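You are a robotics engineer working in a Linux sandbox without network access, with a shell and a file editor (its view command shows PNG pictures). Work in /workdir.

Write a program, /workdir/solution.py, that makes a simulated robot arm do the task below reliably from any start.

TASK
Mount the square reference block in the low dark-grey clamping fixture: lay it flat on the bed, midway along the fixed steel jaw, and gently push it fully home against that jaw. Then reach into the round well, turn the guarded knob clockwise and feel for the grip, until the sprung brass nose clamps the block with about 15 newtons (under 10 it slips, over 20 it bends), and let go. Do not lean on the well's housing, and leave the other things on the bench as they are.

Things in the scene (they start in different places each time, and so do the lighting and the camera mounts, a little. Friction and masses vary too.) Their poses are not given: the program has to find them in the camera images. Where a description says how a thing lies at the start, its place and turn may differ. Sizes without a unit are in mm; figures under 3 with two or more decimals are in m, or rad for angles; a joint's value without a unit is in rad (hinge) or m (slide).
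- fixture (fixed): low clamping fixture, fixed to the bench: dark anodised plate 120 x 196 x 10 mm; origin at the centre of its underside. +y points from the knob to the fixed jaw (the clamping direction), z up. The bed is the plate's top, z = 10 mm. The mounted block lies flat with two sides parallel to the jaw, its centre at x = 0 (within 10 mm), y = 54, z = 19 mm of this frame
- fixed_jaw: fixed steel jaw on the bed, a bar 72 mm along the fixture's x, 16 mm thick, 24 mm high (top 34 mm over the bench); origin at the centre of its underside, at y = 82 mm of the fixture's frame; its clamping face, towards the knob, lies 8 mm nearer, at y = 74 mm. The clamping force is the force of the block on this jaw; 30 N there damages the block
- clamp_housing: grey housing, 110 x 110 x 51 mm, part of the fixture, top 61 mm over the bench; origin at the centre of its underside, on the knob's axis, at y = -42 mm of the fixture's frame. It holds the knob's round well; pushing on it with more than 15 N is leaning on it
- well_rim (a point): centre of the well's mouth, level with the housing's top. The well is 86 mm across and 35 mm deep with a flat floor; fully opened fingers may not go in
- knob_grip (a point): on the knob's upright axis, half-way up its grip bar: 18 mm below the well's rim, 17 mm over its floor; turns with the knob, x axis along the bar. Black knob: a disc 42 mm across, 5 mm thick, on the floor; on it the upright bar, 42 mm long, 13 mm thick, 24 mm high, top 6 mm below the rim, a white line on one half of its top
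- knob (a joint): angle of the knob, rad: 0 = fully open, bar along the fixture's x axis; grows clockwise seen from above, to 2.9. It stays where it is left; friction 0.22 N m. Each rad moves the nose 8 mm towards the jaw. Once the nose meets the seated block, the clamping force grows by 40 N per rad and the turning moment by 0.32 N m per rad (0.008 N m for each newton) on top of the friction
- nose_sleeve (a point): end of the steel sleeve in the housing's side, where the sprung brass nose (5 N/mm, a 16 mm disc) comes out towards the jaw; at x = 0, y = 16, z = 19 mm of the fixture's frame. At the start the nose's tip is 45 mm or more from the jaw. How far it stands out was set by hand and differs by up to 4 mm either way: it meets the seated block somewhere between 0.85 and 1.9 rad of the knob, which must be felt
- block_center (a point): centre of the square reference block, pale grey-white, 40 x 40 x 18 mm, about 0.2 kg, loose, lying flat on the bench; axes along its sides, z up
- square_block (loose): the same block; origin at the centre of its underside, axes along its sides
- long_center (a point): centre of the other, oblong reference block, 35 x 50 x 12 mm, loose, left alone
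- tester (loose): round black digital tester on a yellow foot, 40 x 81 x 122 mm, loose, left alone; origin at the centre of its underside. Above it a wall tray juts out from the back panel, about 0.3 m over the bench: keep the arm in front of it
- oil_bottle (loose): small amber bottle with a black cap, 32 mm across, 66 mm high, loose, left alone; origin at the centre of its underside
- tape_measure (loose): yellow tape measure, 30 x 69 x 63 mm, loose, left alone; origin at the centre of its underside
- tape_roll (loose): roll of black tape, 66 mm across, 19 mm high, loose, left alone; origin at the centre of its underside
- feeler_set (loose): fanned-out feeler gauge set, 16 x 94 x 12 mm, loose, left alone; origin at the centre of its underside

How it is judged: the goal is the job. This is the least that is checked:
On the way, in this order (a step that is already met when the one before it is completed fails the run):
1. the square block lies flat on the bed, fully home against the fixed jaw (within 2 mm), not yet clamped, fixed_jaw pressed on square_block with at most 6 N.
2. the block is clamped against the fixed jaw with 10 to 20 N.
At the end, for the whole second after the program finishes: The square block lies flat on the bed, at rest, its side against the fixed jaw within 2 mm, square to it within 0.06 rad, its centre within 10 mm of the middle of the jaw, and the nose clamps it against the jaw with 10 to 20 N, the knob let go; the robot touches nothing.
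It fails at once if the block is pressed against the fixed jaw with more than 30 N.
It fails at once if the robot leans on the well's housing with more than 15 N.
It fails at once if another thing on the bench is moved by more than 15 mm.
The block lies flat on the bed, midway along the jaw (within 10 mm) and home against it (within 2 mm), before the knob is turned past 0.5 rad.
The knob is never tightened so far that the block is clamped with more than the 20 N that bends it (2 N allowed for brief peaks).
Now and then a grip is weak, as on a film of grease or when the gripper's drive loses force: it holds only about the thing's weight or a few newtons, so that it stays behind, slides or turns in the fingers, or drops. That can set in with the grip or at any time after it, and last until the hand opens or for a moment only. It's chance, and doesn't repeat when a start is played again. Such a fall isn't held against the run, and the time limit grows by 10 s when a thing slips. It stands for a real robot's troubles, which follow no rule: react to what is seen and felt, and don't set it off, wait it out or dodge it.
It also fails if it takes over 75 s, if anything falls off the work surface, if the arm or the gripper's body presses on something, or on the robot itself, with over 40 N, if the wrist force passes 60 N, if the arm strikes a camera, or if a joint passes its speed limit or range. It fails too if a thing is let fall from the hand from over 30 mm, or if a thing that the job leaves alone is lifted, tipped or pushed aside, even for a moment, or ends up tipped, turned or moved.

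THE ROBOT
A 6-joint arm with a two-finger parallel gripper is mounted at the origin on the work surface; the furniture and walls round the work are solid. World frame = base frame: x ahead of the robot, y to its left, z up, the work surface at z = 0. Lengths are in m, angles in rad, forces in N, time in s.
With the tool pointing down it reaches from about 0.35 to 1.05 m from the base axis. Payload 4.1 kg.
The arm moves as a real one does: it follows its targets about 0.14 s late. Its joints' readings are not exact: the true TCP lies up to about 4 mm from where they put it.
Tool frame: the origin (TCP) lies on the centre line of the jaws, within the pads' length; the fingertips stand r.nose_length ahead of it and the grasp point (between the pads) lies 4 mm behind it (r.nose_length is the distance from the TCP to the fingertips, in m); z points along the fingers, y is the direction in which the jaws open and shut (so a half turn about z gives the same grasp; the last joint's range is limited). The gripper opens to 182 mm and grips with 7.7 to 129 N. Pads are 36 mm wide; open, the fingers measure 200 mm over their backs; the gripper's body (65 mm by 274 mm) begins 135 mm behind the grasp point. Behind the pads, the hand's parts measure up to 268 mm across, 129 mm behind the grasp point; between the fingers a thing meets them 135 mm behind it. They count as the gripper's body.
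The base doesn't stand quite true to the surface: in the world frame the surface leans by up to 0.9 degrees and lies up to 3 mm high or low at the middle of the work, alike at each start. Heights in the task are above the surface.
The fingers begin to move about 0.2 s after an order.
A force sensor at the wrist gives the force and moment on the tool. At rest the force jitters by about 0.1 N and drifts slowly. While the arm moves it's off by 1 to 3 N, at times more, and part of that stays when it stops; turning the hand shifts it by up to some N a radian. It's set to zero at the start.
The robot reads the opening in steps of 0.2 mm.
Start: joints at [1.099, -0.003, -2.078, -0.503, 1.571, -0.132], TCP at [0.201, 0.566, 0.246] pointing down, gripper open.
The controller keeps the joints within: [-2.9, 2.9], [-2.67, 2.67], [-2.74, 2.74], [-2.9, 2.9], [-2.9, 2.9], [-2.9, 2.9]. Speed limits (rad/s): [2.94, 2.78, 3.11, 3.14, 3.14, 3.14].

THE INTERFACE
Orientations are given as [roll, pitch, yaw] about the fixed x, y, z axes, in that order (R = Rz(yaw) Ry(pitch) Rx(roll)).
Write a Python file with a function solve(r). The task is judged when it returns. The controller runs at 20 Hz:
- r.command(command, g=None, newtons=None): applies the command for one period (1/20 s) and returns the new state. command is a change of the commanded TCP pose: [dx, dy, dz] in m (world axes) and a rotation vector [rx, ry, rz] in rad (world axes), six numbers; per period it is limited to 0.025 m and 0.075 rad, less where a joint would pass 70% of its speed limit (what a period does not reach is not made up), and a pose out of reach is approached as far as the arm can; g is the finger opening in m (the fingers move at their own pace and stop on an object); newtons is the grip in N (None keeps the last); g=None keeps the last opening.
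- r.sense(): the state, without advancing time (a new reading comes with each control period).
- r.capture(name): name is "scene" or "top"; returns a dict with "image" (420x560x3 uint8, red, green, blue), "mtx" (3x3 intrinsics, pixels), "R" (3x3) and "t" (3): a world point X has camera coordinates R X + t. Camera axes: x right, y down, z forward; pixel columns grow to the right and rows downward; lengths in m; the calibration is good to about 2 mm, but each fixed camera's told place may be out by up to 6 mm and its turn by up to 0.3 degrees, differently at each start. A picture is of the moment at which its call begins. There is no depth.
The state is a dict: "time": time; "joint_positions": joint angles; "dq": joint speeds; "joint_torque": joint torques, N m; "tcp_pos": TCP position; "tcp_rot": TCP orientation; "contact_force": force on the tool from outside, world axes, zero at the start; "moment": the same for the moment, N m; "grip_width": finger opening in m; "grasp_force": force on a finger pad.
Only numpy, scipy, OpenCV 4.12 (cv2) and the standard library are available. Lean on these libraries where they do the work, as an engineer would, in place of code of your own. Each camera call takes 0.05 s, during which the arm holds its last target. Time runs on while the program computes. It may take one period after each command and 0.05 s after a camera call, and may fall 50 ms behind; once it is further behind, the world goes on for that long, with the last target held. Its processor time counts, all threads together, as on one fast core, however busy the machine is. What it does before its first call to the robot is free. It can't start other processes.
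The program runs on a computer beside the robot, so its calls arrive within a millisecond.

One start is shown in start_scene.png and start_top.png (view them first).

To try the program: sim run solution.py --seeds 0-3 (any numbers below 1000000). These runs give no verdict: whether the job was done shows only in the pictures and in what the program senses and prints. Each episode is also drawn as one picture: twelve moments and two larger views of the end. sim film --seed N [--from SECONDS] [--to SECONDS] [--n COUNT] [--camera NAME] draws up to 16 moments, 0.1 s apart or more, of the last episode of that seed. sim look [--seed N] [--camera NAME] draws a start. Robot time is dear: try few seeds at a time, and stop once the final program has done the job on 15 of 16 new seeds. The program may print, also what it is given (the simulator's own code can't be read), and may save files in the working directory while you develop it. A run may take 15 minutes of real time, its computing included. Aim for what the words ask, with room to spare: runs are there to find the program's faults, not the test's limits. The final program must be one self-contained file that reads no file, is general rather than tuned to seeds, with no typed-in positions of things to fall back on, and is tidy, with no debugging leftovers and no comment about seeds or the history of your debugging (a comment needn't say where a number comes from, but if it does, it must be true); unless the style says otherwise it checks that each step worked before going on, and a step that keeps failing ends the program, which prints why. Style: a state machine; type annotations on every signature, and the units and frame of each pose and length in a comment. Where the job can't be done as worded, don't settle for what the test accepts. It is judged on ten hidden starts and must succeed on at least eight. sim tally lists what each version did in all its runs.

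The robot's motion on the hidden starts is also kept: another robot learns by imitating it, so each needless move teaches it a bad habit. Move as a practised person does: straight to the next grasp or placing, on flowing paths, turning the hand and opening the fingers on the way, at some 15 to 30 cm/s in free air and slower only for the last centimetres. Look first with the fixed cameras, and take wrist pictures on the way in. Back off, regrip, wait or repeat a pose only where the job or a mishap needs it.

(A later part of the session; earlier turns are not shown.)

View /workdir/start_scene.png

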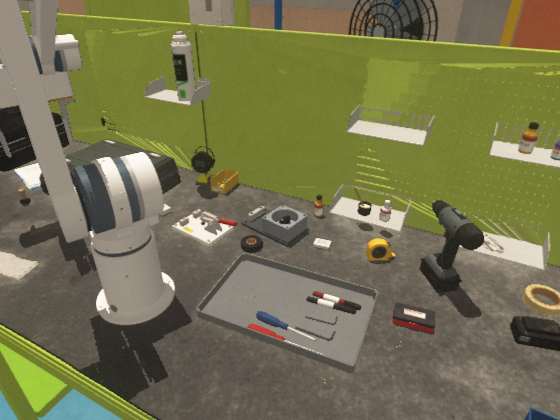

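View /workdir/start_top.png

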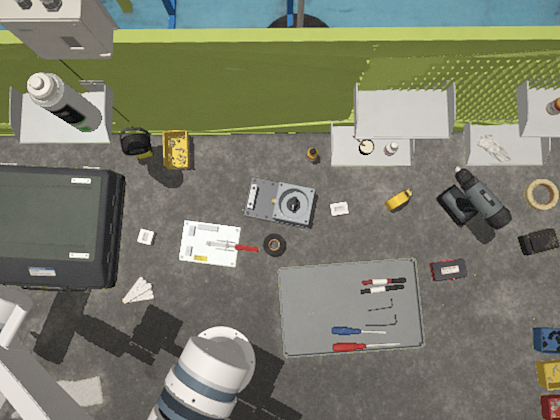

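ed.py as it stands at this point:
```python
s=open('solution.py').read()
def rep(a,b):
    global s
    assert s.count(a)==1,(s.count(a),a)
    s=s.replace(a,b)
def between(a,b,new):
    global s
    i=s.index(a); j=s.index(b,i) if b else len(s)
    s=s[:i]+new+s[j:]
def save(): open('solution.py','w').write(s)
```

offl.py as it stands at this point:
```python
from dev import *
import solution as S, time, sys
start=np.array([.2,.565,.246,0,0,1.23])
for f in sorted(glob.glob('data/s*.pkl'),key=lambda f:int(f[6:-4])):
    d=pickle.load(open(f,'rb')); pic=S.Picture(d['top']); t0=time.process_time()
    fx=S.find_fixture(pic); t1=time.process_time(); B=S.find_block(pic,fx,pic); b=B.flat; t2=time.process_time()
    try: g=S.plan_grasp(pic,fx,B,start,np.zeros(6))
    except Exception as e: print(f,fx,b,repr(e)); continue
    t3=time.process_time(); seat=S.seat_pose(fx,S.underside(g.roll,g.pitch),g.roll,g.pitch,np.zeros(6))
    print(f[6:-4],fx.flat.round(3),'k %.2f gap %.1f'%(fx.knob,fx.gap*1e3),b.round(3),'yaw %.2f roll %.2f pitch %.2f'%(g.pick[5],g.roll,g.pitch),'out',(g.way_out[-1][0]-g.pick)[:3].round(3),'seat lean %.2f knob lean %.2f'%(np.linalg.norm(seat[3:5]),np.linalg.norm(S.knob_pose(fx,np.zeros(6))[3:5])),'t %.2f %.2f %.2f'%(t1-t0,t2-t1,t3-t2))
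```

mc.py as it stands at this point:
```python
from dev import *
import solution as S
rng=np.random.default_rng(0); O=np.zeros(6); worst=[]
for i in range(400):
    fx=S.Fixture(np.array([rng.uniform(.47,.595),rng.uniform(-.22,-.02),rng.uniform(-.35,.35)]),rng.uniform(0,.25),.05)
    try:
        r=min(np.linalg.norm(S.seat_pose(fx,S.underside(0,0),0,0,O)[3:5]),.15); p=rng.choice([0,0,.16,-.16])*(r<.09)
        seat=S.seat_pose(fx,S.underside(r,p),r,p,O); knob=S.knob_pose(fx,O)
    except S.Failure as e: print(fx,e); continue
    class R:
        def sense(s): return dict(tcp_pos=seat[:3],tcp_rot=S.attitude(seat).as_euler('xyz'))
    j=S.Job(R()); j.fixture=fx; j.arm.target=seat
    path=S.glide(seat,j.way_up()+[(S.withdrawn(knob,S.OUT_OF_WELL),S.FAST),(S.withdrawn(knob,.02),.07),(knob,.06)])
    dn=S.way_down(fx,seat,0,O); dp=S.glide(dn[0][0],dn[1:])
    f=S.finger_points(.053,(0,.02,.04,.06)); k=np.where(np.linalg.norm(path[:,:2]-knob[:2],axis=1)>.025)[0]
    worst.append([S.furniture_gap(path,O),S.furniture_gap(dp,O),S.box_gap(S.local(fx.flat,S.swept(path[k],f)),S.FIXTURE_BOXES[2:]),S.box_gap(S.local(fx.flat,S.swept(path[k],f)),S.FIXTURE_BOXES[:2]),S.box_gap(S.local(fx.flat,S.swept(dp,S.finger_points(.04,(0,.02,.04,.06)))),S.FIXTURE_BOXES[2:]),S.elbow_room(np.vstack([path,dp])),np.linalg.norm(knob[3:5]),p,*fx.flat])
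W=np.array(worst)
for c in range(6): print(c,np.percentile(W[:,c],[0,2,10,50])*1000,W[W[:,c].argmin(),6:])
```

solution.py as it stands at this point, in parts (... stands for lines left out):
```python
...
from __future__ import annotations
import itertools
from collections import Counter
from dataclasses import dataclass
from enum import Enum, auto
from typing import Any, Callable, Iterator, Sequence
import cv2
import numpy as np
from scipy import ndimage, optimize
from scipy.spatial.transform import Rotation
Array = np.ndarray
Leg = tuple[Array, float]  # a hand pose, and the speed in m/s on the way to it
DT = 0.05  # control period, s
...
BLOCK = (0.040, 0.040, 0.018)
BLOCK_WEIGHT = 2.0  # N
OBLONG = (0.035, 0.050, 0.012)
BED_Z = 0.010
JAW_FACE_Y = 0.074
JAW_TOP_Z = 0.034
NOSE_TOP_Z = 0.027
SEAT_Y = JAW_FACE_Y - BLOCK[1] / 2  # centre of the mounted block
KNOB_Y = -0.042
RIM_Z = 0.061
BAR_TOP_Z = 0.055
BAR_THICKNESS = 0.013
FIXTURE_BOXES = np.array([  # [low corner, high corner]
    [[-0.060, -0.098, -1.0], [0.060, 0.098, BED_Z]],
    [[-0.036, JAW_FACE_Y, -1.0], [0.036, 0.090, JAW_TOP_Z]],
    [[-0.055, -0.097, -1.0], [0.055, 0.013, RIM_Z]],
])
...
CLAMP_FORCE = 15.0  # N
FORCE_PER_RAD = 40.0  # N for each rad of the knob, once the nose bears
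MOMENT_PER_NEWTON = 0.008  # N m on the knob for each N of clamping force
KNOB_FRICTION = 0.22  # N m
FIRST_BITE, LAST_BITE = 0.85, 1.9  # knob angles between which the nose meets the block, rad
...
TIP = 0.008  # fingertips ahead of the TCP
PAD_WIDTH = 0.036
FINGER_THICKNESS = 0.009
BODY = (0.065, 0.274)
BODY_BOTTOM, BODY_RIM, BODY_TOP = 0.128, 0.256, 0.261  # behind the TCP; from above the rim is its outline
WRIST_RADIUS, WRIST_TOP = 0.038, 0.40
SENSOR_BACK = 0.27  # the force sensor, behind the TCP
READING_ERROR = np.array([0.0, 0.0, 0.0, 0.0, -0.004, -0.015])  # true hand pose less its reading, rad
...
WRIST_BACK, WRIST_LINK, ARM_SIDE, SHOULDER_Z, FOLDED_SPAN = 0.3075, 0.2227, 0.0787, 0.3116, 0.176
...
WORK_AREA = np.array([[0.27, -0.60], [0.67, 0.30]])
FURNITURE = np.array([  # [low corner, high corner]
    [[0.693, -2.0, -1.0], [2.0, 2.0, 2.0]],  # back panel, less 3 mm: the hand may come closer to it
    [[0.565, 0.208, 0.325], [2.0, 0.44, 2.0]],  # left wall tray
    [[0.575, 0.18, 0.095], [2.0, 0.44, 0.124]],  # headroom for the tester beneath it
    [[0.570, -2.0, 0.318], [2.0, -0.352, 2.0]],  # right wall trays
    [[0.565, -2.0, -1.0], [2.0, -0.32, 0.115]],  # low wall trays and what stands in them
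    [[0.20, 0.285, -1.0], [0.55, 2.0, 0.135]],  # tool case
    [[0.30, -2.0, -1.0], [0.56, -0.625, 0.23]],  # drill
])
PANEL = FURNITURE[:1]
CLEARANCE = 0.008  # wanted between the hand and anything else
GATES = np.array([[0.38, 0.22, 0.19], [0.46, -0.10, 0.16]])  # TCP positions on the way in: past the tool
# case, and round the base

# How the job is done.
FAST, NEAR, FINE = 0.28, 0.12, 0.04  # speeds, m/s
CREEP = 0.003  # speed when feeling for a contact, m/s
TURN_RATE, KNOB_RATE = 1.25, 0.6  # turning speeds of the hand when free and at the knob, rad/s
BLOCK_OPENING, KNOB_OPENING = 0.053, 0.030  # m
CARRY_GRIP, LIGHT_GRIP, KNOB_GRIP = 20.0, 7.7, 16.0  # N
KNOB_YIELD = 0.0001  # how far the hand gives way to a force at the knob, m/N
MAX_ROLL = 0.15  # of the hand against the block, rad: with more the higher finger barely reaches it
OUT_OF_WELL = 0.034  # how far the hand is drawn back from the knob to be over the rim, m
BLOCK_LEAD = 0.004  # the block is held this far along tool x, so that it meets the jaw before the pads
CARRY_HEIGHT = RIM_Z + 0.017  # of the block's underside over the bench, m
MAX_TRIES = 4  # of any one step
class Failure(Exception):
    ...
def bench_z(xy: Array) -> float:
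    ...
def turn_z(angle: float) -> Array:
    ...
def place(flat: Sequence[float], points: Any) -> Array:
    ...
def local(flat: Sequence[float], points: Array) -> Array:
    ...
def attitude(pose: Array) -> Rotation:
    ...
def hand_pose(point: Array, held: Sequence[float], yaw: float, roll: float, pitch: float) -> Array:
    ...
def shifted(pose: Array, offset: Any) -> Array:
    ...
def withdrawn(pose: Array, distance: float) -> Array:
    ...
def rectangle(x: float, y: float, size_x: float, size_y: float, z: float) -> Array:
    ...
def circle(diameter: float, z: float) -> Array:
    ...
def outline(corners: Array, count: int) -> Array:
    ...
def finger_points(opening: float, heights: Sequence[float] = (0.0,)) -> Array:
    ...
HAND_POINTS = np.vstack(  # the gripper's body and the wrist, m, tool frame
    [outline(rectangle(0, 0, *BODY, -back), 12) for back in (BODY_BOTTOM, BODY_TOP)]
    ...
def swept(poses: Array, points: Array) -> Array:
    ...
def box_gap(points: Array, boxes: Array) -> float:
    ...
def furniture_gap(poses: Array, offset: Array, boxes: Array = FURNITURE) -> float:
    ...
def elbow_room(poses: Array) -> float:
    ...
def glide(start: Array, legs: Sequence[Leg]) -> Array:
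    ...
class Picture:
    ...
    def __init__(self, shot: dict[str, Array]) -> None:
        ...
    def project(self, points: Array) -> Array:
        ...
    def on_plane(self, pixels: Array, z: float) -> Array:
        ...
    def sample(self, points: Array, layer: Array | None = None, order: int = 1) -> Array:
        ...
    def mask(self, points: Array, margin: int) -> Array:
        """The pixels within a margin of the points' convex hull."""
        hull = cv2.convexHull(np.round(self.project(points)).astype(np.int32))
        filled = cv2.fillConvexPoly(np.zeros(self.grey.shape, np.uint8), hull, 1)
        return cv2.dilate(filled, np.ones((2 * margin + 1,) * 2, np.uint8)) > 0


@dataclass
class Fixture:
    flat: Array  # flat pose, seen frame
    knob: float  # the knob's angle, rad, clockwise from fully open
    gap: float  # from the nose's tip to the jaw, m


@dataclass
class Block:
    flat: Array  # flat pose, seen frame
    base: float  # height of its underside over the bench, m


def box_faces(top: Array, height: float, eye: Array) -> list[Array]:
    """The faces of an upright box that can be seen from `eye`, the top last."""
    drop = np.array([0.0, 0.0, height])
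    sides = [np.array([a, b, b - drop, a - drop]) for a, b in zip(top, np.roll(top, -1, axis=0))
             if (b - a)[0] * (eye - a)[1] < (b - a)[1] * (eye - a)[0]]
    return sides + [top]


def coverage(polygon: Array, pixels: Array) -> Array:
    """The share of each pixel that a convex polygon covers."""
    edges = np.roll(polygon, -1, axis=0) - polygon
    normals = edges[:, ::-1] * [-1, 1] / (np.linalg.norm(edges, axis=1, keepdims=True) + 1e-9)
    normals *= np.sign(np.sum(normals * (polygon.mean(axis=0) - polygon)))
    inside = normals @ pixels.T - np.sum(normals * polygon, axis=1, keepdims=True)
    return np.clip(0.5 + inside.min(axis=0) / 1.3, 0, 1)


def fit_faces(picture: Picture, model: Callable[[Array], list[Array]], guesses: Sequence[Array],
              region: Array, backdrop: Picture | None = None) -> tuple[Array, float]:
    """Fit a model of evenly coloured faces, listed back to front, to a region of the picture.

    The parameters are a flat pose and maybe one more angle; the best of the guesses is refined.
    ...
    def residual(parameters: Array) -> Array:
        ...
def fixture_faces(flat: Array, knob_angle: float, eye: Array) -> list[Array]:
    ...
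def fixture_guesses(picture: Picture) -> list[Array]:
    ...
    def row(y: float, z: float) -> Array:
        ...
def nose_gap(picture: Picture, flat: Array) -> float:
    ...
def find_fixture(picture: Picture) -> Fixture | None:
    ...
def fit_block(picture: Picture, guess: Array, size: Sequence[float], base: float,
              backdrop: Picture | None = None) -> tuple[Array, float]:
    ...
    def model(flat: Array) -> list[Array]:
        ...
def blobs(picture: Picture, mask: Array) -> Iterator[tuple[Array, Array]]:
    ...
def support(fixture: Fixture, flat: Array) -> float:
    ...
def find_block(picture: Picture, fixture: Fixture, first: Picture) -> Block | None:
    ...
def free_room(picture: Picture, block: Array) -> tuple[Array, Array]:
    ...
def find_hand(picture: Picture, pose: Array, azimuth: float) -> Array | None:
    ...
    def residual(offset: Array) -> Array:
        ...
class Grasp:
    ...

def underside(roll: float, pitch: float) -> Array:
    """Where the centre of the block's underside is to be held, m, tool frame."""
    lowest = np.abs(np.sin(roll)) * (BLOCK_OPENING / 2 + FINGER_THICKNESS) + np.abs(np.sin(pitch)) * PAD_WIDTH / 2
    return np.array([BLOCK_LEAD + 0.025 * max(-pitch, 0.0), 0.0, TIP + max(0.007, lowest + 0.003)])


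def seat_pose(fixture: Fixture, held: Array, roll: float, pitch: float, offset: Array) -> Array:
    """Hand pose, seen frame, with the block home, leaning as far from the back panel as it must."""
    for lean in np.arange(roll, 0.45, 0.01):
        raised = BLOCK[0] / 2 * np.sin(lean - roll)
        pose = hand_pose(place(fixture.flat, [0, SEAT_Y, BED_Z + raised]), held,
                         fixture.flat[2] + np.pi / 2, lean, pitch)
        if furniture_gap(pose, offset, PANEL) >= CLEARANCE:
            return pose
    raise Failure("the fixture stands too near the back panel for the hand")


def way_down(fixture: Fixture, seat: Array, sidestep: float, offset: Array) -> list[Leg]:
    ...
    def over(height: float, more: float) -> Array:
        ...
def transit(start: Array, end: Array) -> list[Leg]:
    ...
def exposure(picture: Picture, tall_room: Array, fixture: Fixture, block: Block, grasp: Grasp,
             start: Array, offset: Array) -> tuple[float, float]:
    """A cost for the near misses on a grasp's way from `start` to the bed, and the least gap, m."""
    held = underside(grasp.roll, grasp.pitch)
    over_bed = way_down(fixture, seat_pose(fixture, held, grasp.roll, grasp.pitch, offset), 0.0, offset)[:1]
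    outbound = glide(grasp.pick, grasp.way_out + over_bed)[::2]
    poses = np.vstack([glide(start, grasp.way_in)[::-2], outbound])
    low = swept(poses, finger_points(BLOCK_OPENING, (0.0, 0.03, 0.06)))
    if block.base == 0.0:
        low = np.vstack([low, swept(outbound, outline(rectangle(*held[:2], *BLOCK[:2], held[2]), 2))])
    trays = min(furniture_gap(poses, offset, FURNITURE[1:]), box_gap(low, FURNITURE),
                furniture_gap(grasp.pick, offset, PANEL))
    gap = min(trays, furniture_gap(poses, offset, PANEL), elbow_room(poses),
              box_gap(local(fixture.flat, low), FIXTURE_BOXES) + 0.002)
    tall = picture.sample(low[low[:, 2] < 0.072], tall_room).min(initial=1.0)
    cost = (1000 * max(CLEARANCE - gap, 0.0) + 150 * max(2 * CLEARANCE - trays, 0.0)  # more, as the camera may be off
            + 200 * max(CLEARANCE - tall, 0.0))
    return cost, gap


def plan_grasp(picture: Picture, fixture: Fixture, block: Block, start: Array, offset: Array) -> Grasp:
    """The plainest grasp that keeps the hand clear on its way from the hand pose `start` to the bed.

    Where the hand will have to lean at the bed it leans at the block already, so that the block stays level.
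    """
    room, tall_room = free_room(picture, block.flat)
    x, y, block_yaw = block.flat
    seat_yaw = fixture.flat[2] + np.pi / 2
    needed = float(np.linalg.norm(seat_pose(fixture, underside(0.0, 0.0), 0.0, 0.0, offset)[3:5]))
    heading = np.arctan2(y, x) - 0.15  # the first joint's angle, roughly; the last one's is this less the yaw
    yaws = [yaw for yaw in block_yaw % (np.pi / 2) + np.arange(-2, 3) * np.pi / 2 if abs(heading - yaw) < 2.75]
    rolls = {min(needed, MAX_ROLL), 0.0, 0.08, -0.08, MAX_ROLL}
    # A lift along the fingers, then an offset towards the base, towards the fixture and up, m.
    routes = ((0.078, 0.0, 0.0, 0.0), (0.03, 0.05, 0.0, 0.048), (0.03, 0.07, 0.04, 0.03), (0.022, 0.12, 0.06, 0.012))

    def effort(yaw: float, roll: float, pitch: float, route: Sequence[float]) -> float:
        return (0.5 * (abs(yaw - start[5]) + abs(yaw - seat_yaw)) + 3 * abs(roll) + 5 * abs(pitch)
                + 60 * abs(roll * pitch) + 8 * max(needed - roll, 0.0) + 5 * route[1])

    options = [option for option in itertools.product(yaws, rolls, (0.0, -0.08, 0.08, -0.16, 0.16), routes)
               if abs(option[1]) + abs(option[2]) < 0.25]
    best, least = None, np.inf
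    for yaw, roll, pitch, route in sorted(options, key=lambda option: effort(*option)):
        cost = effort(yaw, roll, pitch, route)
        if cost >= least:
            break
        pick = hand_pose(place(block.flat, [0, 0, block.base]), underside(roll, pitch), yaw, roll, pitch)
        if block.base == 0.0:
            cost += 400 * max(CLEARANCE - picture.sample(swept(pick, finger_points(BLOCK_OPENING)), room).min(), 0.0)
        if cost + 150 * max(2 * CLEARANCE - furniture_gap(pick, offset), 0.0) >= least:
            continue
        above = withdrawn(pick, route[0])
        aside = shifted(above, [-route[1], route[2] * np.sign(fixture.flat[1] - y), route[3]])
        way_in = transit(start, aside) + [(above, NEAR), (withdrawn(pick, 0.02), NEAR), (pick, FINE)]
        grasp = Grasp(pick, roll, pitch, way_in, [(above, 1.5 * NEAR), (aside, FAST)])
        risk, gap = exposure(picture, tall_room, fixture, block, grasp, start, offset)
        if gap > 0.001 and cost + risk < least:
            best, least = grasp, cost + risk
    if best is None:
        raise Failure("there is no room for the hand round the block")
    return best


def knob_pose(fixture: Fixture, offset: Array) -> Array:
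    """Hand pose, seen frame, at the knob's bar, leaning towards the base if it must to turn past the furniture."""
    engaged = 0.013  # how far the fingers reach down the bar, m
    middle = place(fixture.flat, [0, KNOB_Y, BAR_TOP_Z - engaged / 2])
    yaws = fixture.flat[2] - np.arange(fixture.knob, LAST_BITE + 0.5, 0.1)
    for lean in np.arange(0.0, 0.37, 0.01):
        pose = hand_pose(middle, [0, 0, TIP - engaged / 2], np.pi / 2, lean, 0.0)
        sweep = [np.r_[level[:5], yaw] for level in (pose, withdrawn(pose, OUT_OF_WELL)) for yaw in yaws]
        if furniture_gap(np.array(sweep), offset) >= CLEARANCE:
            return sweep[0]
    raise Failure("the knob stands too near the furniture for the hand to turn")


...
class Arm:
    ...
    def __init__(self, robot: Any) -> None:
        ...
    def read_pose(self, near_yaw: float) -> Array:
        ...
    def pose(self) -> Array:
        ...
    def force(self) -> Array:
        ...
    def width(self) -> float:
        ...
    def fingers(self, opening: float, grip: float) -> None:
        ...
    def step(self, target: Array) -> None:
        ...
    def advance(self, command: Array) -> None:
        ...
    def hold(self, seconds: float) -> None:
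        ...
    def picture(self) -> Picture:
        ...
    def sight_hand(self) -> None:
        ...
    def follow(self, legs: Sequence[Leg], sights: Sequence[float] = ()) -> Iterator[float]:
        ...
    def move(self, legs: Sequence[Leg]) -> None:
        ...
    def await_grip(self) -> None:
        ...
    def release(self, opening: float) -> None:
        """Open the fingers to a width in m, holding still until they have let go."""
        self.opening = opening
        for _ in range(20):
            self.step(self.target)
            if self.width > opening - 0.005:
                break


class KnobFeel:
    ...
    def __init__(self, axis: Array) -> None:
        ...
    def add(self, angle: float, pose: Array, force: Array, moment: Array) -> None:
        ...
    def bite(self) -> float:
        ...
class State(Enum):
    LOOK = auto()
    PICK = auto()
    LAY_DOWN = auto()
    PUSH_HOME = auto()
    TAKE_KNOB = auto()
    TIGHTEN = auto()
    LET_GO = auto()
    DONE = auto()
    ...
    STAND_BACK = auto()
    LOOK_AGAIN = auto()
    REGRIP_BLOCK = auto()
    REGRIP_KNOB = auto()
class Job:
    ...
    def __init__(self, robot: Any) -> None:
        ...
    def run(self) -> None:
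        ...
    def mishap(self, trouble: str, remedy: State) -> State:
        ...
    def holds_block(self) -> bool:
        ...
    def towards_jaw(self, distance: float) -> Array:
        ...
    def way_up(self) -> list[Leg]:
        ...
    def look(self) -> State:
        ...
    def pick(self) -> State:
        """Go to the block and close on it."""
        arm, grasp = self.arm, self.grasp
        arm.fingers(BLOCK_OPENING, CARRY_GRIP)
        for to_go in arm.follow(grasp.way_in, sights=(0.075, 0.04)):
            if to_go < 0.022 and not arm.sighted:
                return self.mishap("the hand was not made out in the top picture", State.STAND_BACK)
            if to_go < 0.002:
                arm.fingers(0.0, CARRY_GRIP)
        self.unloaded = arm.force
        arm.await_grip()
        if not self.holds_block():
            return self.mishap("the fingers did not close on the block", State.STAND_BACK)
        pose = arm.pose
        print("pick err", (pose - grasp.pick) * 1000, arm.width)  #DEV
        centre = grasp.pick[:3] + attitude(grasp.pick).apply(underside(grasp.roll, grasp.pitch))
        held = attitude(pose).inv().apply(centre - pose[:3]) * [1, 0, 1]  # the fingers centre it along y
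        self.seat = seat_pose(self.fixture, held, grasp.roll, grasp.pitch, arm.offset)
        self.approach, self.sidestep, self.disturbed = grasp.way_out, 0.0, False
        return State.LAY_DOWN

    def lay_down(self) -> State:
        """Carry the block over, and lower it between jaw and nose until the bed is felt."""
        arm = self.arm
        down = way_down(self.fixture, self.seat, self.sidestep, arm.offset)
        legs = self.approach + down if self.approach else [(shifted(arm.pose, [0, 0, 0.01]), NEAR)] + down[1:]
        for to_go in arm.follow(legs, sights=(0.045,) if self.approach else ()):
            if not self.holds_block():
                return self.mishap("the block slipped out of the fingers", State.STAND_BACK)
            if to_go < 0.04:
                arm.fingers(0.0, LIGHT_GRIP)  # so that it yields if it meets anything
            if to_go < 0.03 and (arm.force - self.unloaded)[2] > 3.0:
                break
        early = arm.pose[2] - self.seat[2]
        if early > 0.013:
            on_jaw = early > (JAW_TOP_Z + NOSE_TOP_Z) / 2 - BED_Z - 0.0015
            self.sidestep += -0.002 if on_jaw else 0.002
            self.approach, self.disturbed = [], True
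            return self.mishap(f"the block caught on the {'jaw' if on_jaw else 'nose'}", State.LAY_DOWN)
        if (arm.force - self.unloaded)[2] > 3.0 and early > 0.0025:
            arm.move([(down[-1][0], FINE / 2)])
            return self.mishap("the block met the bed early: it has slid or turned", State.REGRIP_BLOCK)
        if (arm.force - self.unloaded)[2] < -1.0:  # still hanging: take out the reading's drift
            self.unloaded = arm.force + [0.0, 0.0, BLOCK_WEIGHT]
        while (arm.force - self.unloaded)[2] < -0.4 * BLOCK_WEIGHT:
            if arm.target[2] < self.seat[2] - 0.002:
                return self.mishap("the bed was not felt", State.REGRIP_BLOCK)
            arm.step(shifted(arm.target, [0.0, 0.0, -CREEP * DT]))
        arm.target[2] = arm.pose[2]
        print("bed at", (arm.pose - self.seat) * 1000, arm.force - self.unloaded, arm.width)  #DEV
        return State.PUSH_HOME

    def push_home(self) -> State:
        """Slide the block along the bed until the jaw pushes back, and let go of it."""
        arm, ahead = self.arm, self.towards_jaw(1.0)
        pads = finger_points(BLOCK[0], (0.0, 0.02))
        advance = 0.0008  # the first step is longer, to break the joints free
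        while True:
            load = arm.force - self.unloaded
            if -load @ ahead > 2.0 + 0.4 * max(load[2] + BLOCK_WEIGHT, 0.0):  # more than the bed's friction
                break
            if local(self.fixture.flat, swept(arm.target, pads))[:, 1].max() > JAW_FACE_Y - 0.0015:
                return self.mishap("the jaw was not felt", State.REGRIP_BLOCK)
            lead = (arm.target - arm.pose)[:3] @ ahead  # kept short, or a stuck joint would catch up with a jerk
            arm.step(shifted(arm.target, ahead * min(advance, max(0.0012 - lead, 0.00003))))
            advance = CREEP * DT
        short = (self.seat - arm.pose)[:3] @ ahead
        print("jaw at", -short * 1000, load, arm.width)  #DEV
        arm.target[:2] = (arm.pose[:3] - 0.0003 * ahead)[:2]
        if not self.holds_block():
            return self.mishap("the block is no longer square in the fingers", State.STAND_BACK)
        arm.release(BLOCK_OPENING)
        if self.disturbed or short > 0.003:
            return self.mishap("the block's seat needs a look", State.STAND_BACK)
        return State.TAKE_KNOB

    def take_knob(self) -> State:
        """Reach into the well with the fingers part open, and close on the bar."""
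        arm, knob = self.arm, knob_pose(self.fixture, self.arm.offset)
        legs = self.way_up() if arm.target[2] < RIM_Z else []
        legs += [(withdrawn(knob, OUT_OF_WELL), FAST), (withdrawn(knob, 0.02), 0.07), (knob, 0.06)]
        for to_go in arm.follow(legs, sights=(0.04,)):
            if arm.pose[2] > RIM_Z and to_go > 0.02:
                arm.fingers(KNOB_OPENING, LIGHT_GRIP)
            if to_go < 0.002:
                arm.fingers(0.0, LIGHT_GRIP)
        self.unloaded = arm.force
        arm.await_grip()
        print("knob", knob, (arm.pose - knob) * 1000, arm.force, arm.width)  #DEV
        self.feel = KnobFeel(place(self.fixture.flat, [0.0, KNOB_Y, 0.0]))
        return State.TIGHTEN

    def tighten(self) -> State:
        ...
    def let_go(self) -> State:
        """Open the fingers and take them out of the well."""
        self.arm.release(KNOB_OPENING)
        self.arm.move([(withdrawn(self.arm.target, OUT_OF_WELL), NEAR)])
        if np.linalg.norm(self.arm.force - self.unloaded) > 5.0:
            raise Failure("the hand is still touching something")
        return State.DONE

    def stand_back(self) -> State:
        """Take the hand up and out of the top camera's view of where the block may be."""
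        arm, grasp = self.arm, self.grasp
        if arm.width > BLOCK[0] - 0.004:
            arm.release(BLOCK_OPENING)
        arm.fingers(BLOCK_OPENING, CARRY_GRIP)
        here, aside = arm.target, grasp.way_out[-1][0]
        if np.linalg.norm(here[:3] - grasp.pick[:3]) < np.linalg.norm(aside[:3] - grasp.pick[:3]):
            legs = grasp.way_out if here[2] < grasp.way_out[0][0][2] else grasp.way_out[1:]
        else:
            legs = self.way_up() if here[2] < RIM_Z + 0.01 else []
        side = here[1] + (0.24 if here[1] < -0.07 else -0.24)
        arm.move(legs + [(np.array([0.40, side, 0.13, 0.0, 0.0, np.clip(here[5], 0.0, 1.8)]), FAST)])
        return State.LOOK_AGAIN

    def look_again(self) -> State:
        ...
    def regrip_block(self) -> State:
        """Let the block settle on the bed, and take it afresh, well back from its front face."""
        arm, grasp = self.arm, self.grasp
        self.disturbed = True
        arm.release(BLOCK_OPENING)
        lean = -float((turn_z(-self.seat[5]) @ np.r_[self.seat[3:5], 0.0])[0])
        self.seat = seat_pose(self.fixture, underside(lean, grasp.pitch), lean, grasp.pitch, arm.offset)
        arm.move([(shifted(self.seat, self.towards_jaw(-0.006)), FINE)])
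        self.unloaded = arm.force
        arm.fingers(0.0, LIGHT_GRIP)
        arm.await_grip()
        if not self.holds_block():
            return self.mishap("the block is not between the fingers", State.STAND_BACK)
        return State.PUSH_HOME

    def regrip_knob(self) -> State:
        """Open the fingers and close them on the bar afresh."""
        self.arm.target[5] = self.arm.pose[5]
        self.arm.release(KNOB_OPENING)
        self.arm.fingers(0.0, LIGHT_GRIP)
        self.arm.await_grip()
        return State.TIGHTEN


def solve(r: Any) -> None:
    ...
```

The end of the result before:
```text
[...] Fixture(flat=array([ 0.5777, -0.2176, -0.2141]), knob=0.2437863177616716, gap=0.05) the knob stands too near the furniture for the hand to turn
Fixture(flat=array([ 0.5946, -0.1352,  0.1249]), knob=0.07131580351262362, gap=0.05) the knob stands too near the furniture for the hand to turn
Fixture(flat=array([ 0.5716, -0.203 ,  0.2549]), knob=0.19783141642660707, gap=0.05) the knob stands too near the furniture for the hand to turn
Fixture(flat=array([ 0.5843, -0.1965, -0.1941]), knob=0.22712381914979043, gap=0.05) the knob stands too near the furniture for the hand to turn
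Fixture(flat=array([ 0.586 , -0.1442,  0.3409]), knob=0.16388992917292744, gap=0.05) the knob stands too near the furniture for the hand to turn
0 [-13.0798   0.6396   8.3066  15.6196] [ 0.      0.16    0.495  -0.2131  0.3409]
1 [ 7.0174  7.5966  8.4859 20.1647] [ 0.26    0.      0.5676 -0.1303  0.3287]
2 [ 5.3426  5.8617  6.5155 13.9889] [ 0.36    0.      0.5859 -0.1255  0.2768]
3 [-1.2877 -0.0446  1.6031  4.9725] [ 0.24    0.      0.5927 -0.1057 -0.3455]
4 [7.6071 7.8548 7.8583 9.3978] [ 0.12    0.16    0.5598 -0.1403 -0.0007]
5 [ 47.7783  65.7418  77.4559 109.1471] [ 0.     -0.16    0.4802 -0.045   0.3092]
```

```bash
cd /workdir; export OMP_NUM_THREADS=1 OPENBLAS_NUM_THREADS=1; python3 - <<'E'
from ed import *
between("@dataclass\nclass Grasp","def seat_pose",'''@dataclass
class Grasp:
    """A way to take the block and to bring it to the bed. Hand poses are in the seen frame."""
    pick: Array  # hand pose at the block
    held: Array  # centre of the block's underside, m, tool frame
    roll: float  # lean of the hand against the block, rad, as in hand_pose()
    pitch: float
    way_in: list[Leg]  # from wherever the hand is to `pick`
    way_out: list[Leg]  # from `pick` until the block is clear of its surroundings


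def underside(roll: float, pitch: float, lean: float) -> Array:
    """Where to hold the centre of the block's underside, m, tool frame, so that no fingertip touches down.

    `roll` and `pitch` are the hand's against the block, `lean` is its roll at the bed, rad.
    """
    reach_in, reach_out = (opening / 2 + FINGER_THICKNESS for opening in (BLOCK_OPENING, RELEASE_OPENING))
    dip = max(abs(roll) * reach_in, roll * reach_out + (lean - roll) * (reach_out - BLOCK[0] / 2))
    return np.array([BLOCK_LEAD + 0.025 * max(-pitch, 0.0), 0.0,
                     TIP + max(0.007, dip + abs(pitch) * PAD_WIDTH / 2 + 0.0027)])


''')
rep("    held = underside(grasp.roll, grasp.pitch)\n    over_bed","    held = grasp.held\n    over_bed")
between("    trays = min(furniture_gap(poses","def plan_grasp",'''    hand = np.vstack([swept(poses, HAND_POINTS), low]) - offset[:3]
    gap = min(box_gap(hand, FURNITURE), elbow_room(poses), box_gap(local(fixture.flat, low), FIXTURE_BOXES) + 0.002)
    doubtful = min(box_gap(hand, FURNITURE[1:] + CAMERA_DOUBT), furniture_gap(grasp.pick, offset, PANEL + CAMERA_DOUBT))
    tall = picture.sample(low[low[:, 2] < 0.072], tall_room).min(initial=1.0)
    return float(np.maximum(CLEARANCE - np.array([gap, doubtful, tall]), 0.0) @ [1000, 100, 200]), gap


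''')
rep("CLEARANCE = 0.008","CAMERA_DOUBT = np.outer([-1, 1], [0.006, 0.006, 0.0])  # grows a box by what the camera may be off\nCLEARANCE = 0.008")
rep("seat_pose(fixture, underside(0.0, 0.0), 0.0, 0.0, offset)","seat_pose(fixture, underside(0.0, 0.0, 0.0), 0.0, 0.0, offset)")
rep("        pick = hand_pose(place(block.flat, [0, 0, block.base]), underside(roll, pitch), yaw, roll, pitch)","        held = underside(roll, pitch, max(needed, roll))\n        pick = hand_pose(place(block.flat, [0, 0, block.base]), held, yaw, roll, pitch)")
rep("cost + 150 * max(2 * CLEARANCE - furniture_gap(pick, offset), 0.0) >= least","cost + 1000 * max(CLEARANCE - furniture_gap(pick, offset), 0.0) >= least")
rep("Grasp(pick, roll,","Grasp(pick, held, roll,")
rep("3 * abs(roll) + 5 * abs(pitch)","3 * abs(roll) + 6 * abs(pitch)")
rep("apply(underside(grasp.roll, grasp.pitch))","apply(grasp.held)")
rep("underside(lean, grasp.pitch), lean","underside(lean, grasp.pitch, lean), lean")
between("def knob_pose(","# -----",'''def way_to_knob(fixture: Fixture, start: Array, first: list[Leg], offset: Array) -> list[Leg]:
    """Legs from the hand pose `start`, by way of `first`, to the knob's bar.

    The hand leans towards the base if it must, to turn past the furniture.
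    """
    engaged = 0.013  # how far the fingers reach down the bar, m
    middle = place(fixture.flat, [0, KNOB_Y, BAR_TOP_Z - engaged / 2])
    yaws = fixture.flat[2] - np.arange(fixture.knob, LAST_BITE + 0.5, 0.15)
    best, widest = None, 0.001
    for lean in np.arange(0.0, 0.41, 0.01):
        pose = hand_pose(middle, [0, 0, TIP - engaged / 2], np.pi / 2, lean, 0.0)
        sweep = np.array([np.r_[pose[:5], yaw] for yaw in yaws])
        gap = furniture_gap(sweep, offset)
        if gap <= widest:
            continue
        legs = first + [(withdrawn(sweep[0], OUT_OF_WELL), FAST), (withdrawn(sweep[0], 0.02), 0.07), (sweep[0], 0.06)]
        gap = min(gap, furniture_gap(glide(start, legs)[::3], offset, FURNITURE[1:]))
        if gap > widest:
            best, widest = legs, gap
        if gap >= CLEARANCE:
            break
    if best is None:
        raise Failure("the knob stands too near the furniture for the hand to turn")
    return best


''')
between("        arm, knob = self.arm, knob_pose(","        for to_go in arm.follow(legs, sights=(0.04,))",'''        arm = self.arm
        legs = way_to_knob(self.fixture, arm.target, self.way_up() if arm.target[2] < RIM_Z else [], arm.offset)
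        knob = legs[-1][0]  #DEV
        arm.fingers(BLOCK_OPENING, LIGHT_GRIP)
''')
rep('''        arm.release(BLOCK_OPENING)
        if self.disturbed''','''        arm.release(RELEASE_OPENING)
        if self.disturbed''')
rep("BLOCK_OPENING, KNOB_OPENING = 0.053, 0.030","BLOCK_OPENING, RELEASE_OPENING, KNOB_OPENING = 0.053, 0.047, 0.030")
rep("self.width > opening - 0.005","self.width > opening - 0.003")
rep('''        self.arm.release(KNOB_OPENING)
        self.arm.move([(withdrawn(self.arm.target, OUT_OF_WELL), NEAR)])
        if np.linalg.norm(self.arm.force - self.unloaded) > 5.0:''','''        arm = self.arm
        arm.release(KNOB_OPENING)
        exits = [withdrawn(arm.target, distance) for distance in np.linspace(OUT_OF_WELL, 0.0, 6)]
        arm.move([(max(exits, key=lambda pose: min(furniture_gap(pose, arm.offset), CLEARANCE / 2)), NEAR)])
        if np.linalg.norm(arm.force - self.unloaded) > 5.0:''')
rep('''        if arm.width > BLOCK[0] - 0.004:
            arm.release(BLOCK_OPENING)''','''        if self.holds_block():
            arm.release(RELEASE_OPENING)''')
rep('''        self.disturbed = True
        arm.release(BLOCK_OPENING)''','''        self.disturbed = True
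        arm.release(RELEASE_OPENING)''')
save()
s=open('offl.py').read().replace('S.underside(g.roll,g.pitch)','g.held').replace('S.knob_pose(fx,np.zeros(6))','S.way_to_knob(fx,seat,[(S.withdrawn(seat,.068),.1)],np.zeros(6))[-1][0]'); open('offl.py','w').write(s)
s=open('mc.py').read().replace('r=min(np.linalg.norm(S.seat_pose(fx,S.underside(0,0),0,0,O)[3:5]),.15)','n=np.linalg.norm(S.seat_pose(fx,S.underside(0,0,0),0,0,O)[3:5]); r=min(n,.15)').replace('S.underside(r,p)','S.underside(r,p,n)').replace('; knob=S.knob_pose(fx,O)','').replace('.053,','.047,')
s=s.replace("    path=S.glide(seat,j.way_up()+[(S.withdrawn(knob,S.OUT_OF_WELL),S.FAST),(S.withdrawn(knob,.02),.07),(knob,.06)])","    try: legs=S.way_to_knob(fx,seat,j.way_up(),O)\n    except S.Failure: print(fx.flat); continue\n    path=S.glide(seat,legs); knob=legs[-1][0]"); open('mc.py','w').write(s)
E
python3 offl.py; python3 mc.py
```

```text
0 [ 0.511 -0.121 -0.294] k 0.04 gap 48.7 [ 0.486 -0.296  1.186] yaw 1.19 roll 0.00 pitch -0.16 out [0.005 0.012 0.077] seat lean 0.16 knob lean 0.00 t 0.49 0.13 0.26
1 [ 0.546 -0.121  0.267] k 0.16 gap 51.7 [ 0.391 -0.374  1.271] yaw 1.27 roll 0.08 pitch 0.00 out [-0.006  0.002  0.078] seat lean 0.08 knob lean 0.10 t 0.43 0.18 0.12
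2 [ 0.543 -0.091 -0.243] k 0.15 gap 50.3 [ 0.444 -0.245  2.925] yaw 1.35 roll 0.08 pitch 0.00 out [-0.006  0.001  0.078] seat lean 0.08 knob lean 0.00 t 0.41 0.24 0.11
3 [ 0.569 -0.05   0.057] k 0.17 gap 48.1 [ 0.521 -0.492  2.407] yaw 0.84 roll 0.08 pitch 0.08 out [-0.122  0.06   0.034] seat lean 0.16 knob lean 0.20 t 0.33 0.14 1.37
4 [ 0.545 -0.088 -0.255] k 0.15 gap 45.8 [ 0.503 -0.239  0.853] yaw 0.85 roll 0.09 pitch 0.00 out [-0.005  0.005  0.078] seat lean 0.09 knob lean 0.00 t 0.38 0.14 0.11
5 [ 0.544 -0.125 -0.13 ] k 0.18 gap 46.0 [0.517 0.035 2.354] yaw 0.78 roll 0.05 pitch 0.00 out [-0.003  0.003  0.078] seat lean 0.05 knob lean 0.00 t 0.33 0.13 0.10
6 [ 0.533 -0.09  -0.073] k 0.20 gap 47.1 [0.503 0.226 1.732] yaw 1.73 roll 0.00 pitch 0.00 out [-0.12  -0.06   0.034] seat lean 0.00 knob lean 0.00 t 0.35 0.14 0.18
7 [ 0.553 -0.102 -0.161] k 0.10 gap 50.4 [ 0.378 -0.325  0.6  ] yaw 0.60 roll 0.12 pitch 0.00 out [-0.005  0.008  0.077] seat lean 0.12 knob lean 0.02 t 0.33 0.16 0.11
8 [ 0.563 -0.1    0.176] k 0.08 gap 48.1 [0.474 0.182 2.754] yaw 1.18 roll 0.07 pitch 0.00 out [-0.005  0.002  0.078] seat lean 0.07 knob lean 0.19 t 0.33 0.14 0.12
9 [ 0.505 -0.143  0.164] k 0.21 gap 46.1 [0.47  0.204 0.418] yaw 0.42 roll 0.00 pitch 0.00 out [0.    0.    0.078] seat lean 0.00 knob lean 0.00 t 0.35 0.15 0.16
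10 [ 0.526 -0.175 -0.212] k 0.13 gap 47.3 [ 0.396 -0.207  0.656] yaw 0.66 roll 0.00 pitch 0.00 out [0.    0.    0.078] seat lean 0.00 knob lean 0.00 t 0.27 0.14 0.12
11 [ 0.484 -0.069 -0.277] k 0.05 gap 52.9 [0.392 0.189 1.105] yaw 2.68 roll 0.00 pitch 0.00 out [0.    0.    0.078] seat lean 0.00 knob lean 0.00 t 0.44 0.14 0.12
12 [ 0.577 -0.033 -0.195] k 0.06 gap 51.0 [ 0.502 -0.217  0.826] yaw 0.83 roll 0.15 pitch 0.00 out [-0.009  0.008  0.077] seat lean 0.27 knob lean 0.18 t 0.36 0.14 0.11
13 [ 0.502 -0.033 -0.144] k 0.10 gap 47.6 [ 0.533 -0.204  1.452] yaw 1.45 roll 0.00 pitch 0.00 out [0.    0.    0.078] seat lean 0.00 knob lean 0.00 t 0.33 0.19 0.10
14 [ 0.477 -0.207  0.225] k 0.10 gap 50.5 [0.529 0.056 2.566] yaw 1.00 roll 0.00 pitch 0.00 out [0.    0.    0.078] seat lean 0.00 knob lean 0.10 t 0.37 0.17 0.10
15 [ 0.576 -0.109 -0.268] k 0.18 gap 52.9 [0.55  0.218 0.596] yaw 0.60 roll -0.08 pitch 0.16 out [-0.122 -0.063  0.034] seat lean 0.30 knob lean 0.15 t 0.40 0.19 1.04
[ 0.5833 -0.2173  0.0726]
[ 0.59   -0.2132 -0.2567]
[ 0.5759 -0.2196  0.273 ]
0 [ 2.3795  6.0724  8.2997 11.9824] [ 0.     -0.16    0.5044 -0.2053  0.1283]
1 [ 6.9193  7.4012  8.2385 17.1988] [ 0.4     0.      0.5936 -0.1834  0.3241]
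2 [ 3.9847  5.3258  6.38   13.9853] [ 0.4     0.      0.5923 -0.1361  0.3414]
3 [2.1594 2.3323 2.6336 4.494 ] [ 0.14    0.16    0.5596 -0.0908  0.0779]
4 [7.6523 7.8566 7.8583 9.5867] [ 0.12    0.16    0.5598 -0.1403 -0.0007]
5 [ 47.7783  65.7502  77.5308 108.3776] [ 0.     -0.16    0.4802 -0.045   0.3092]
```

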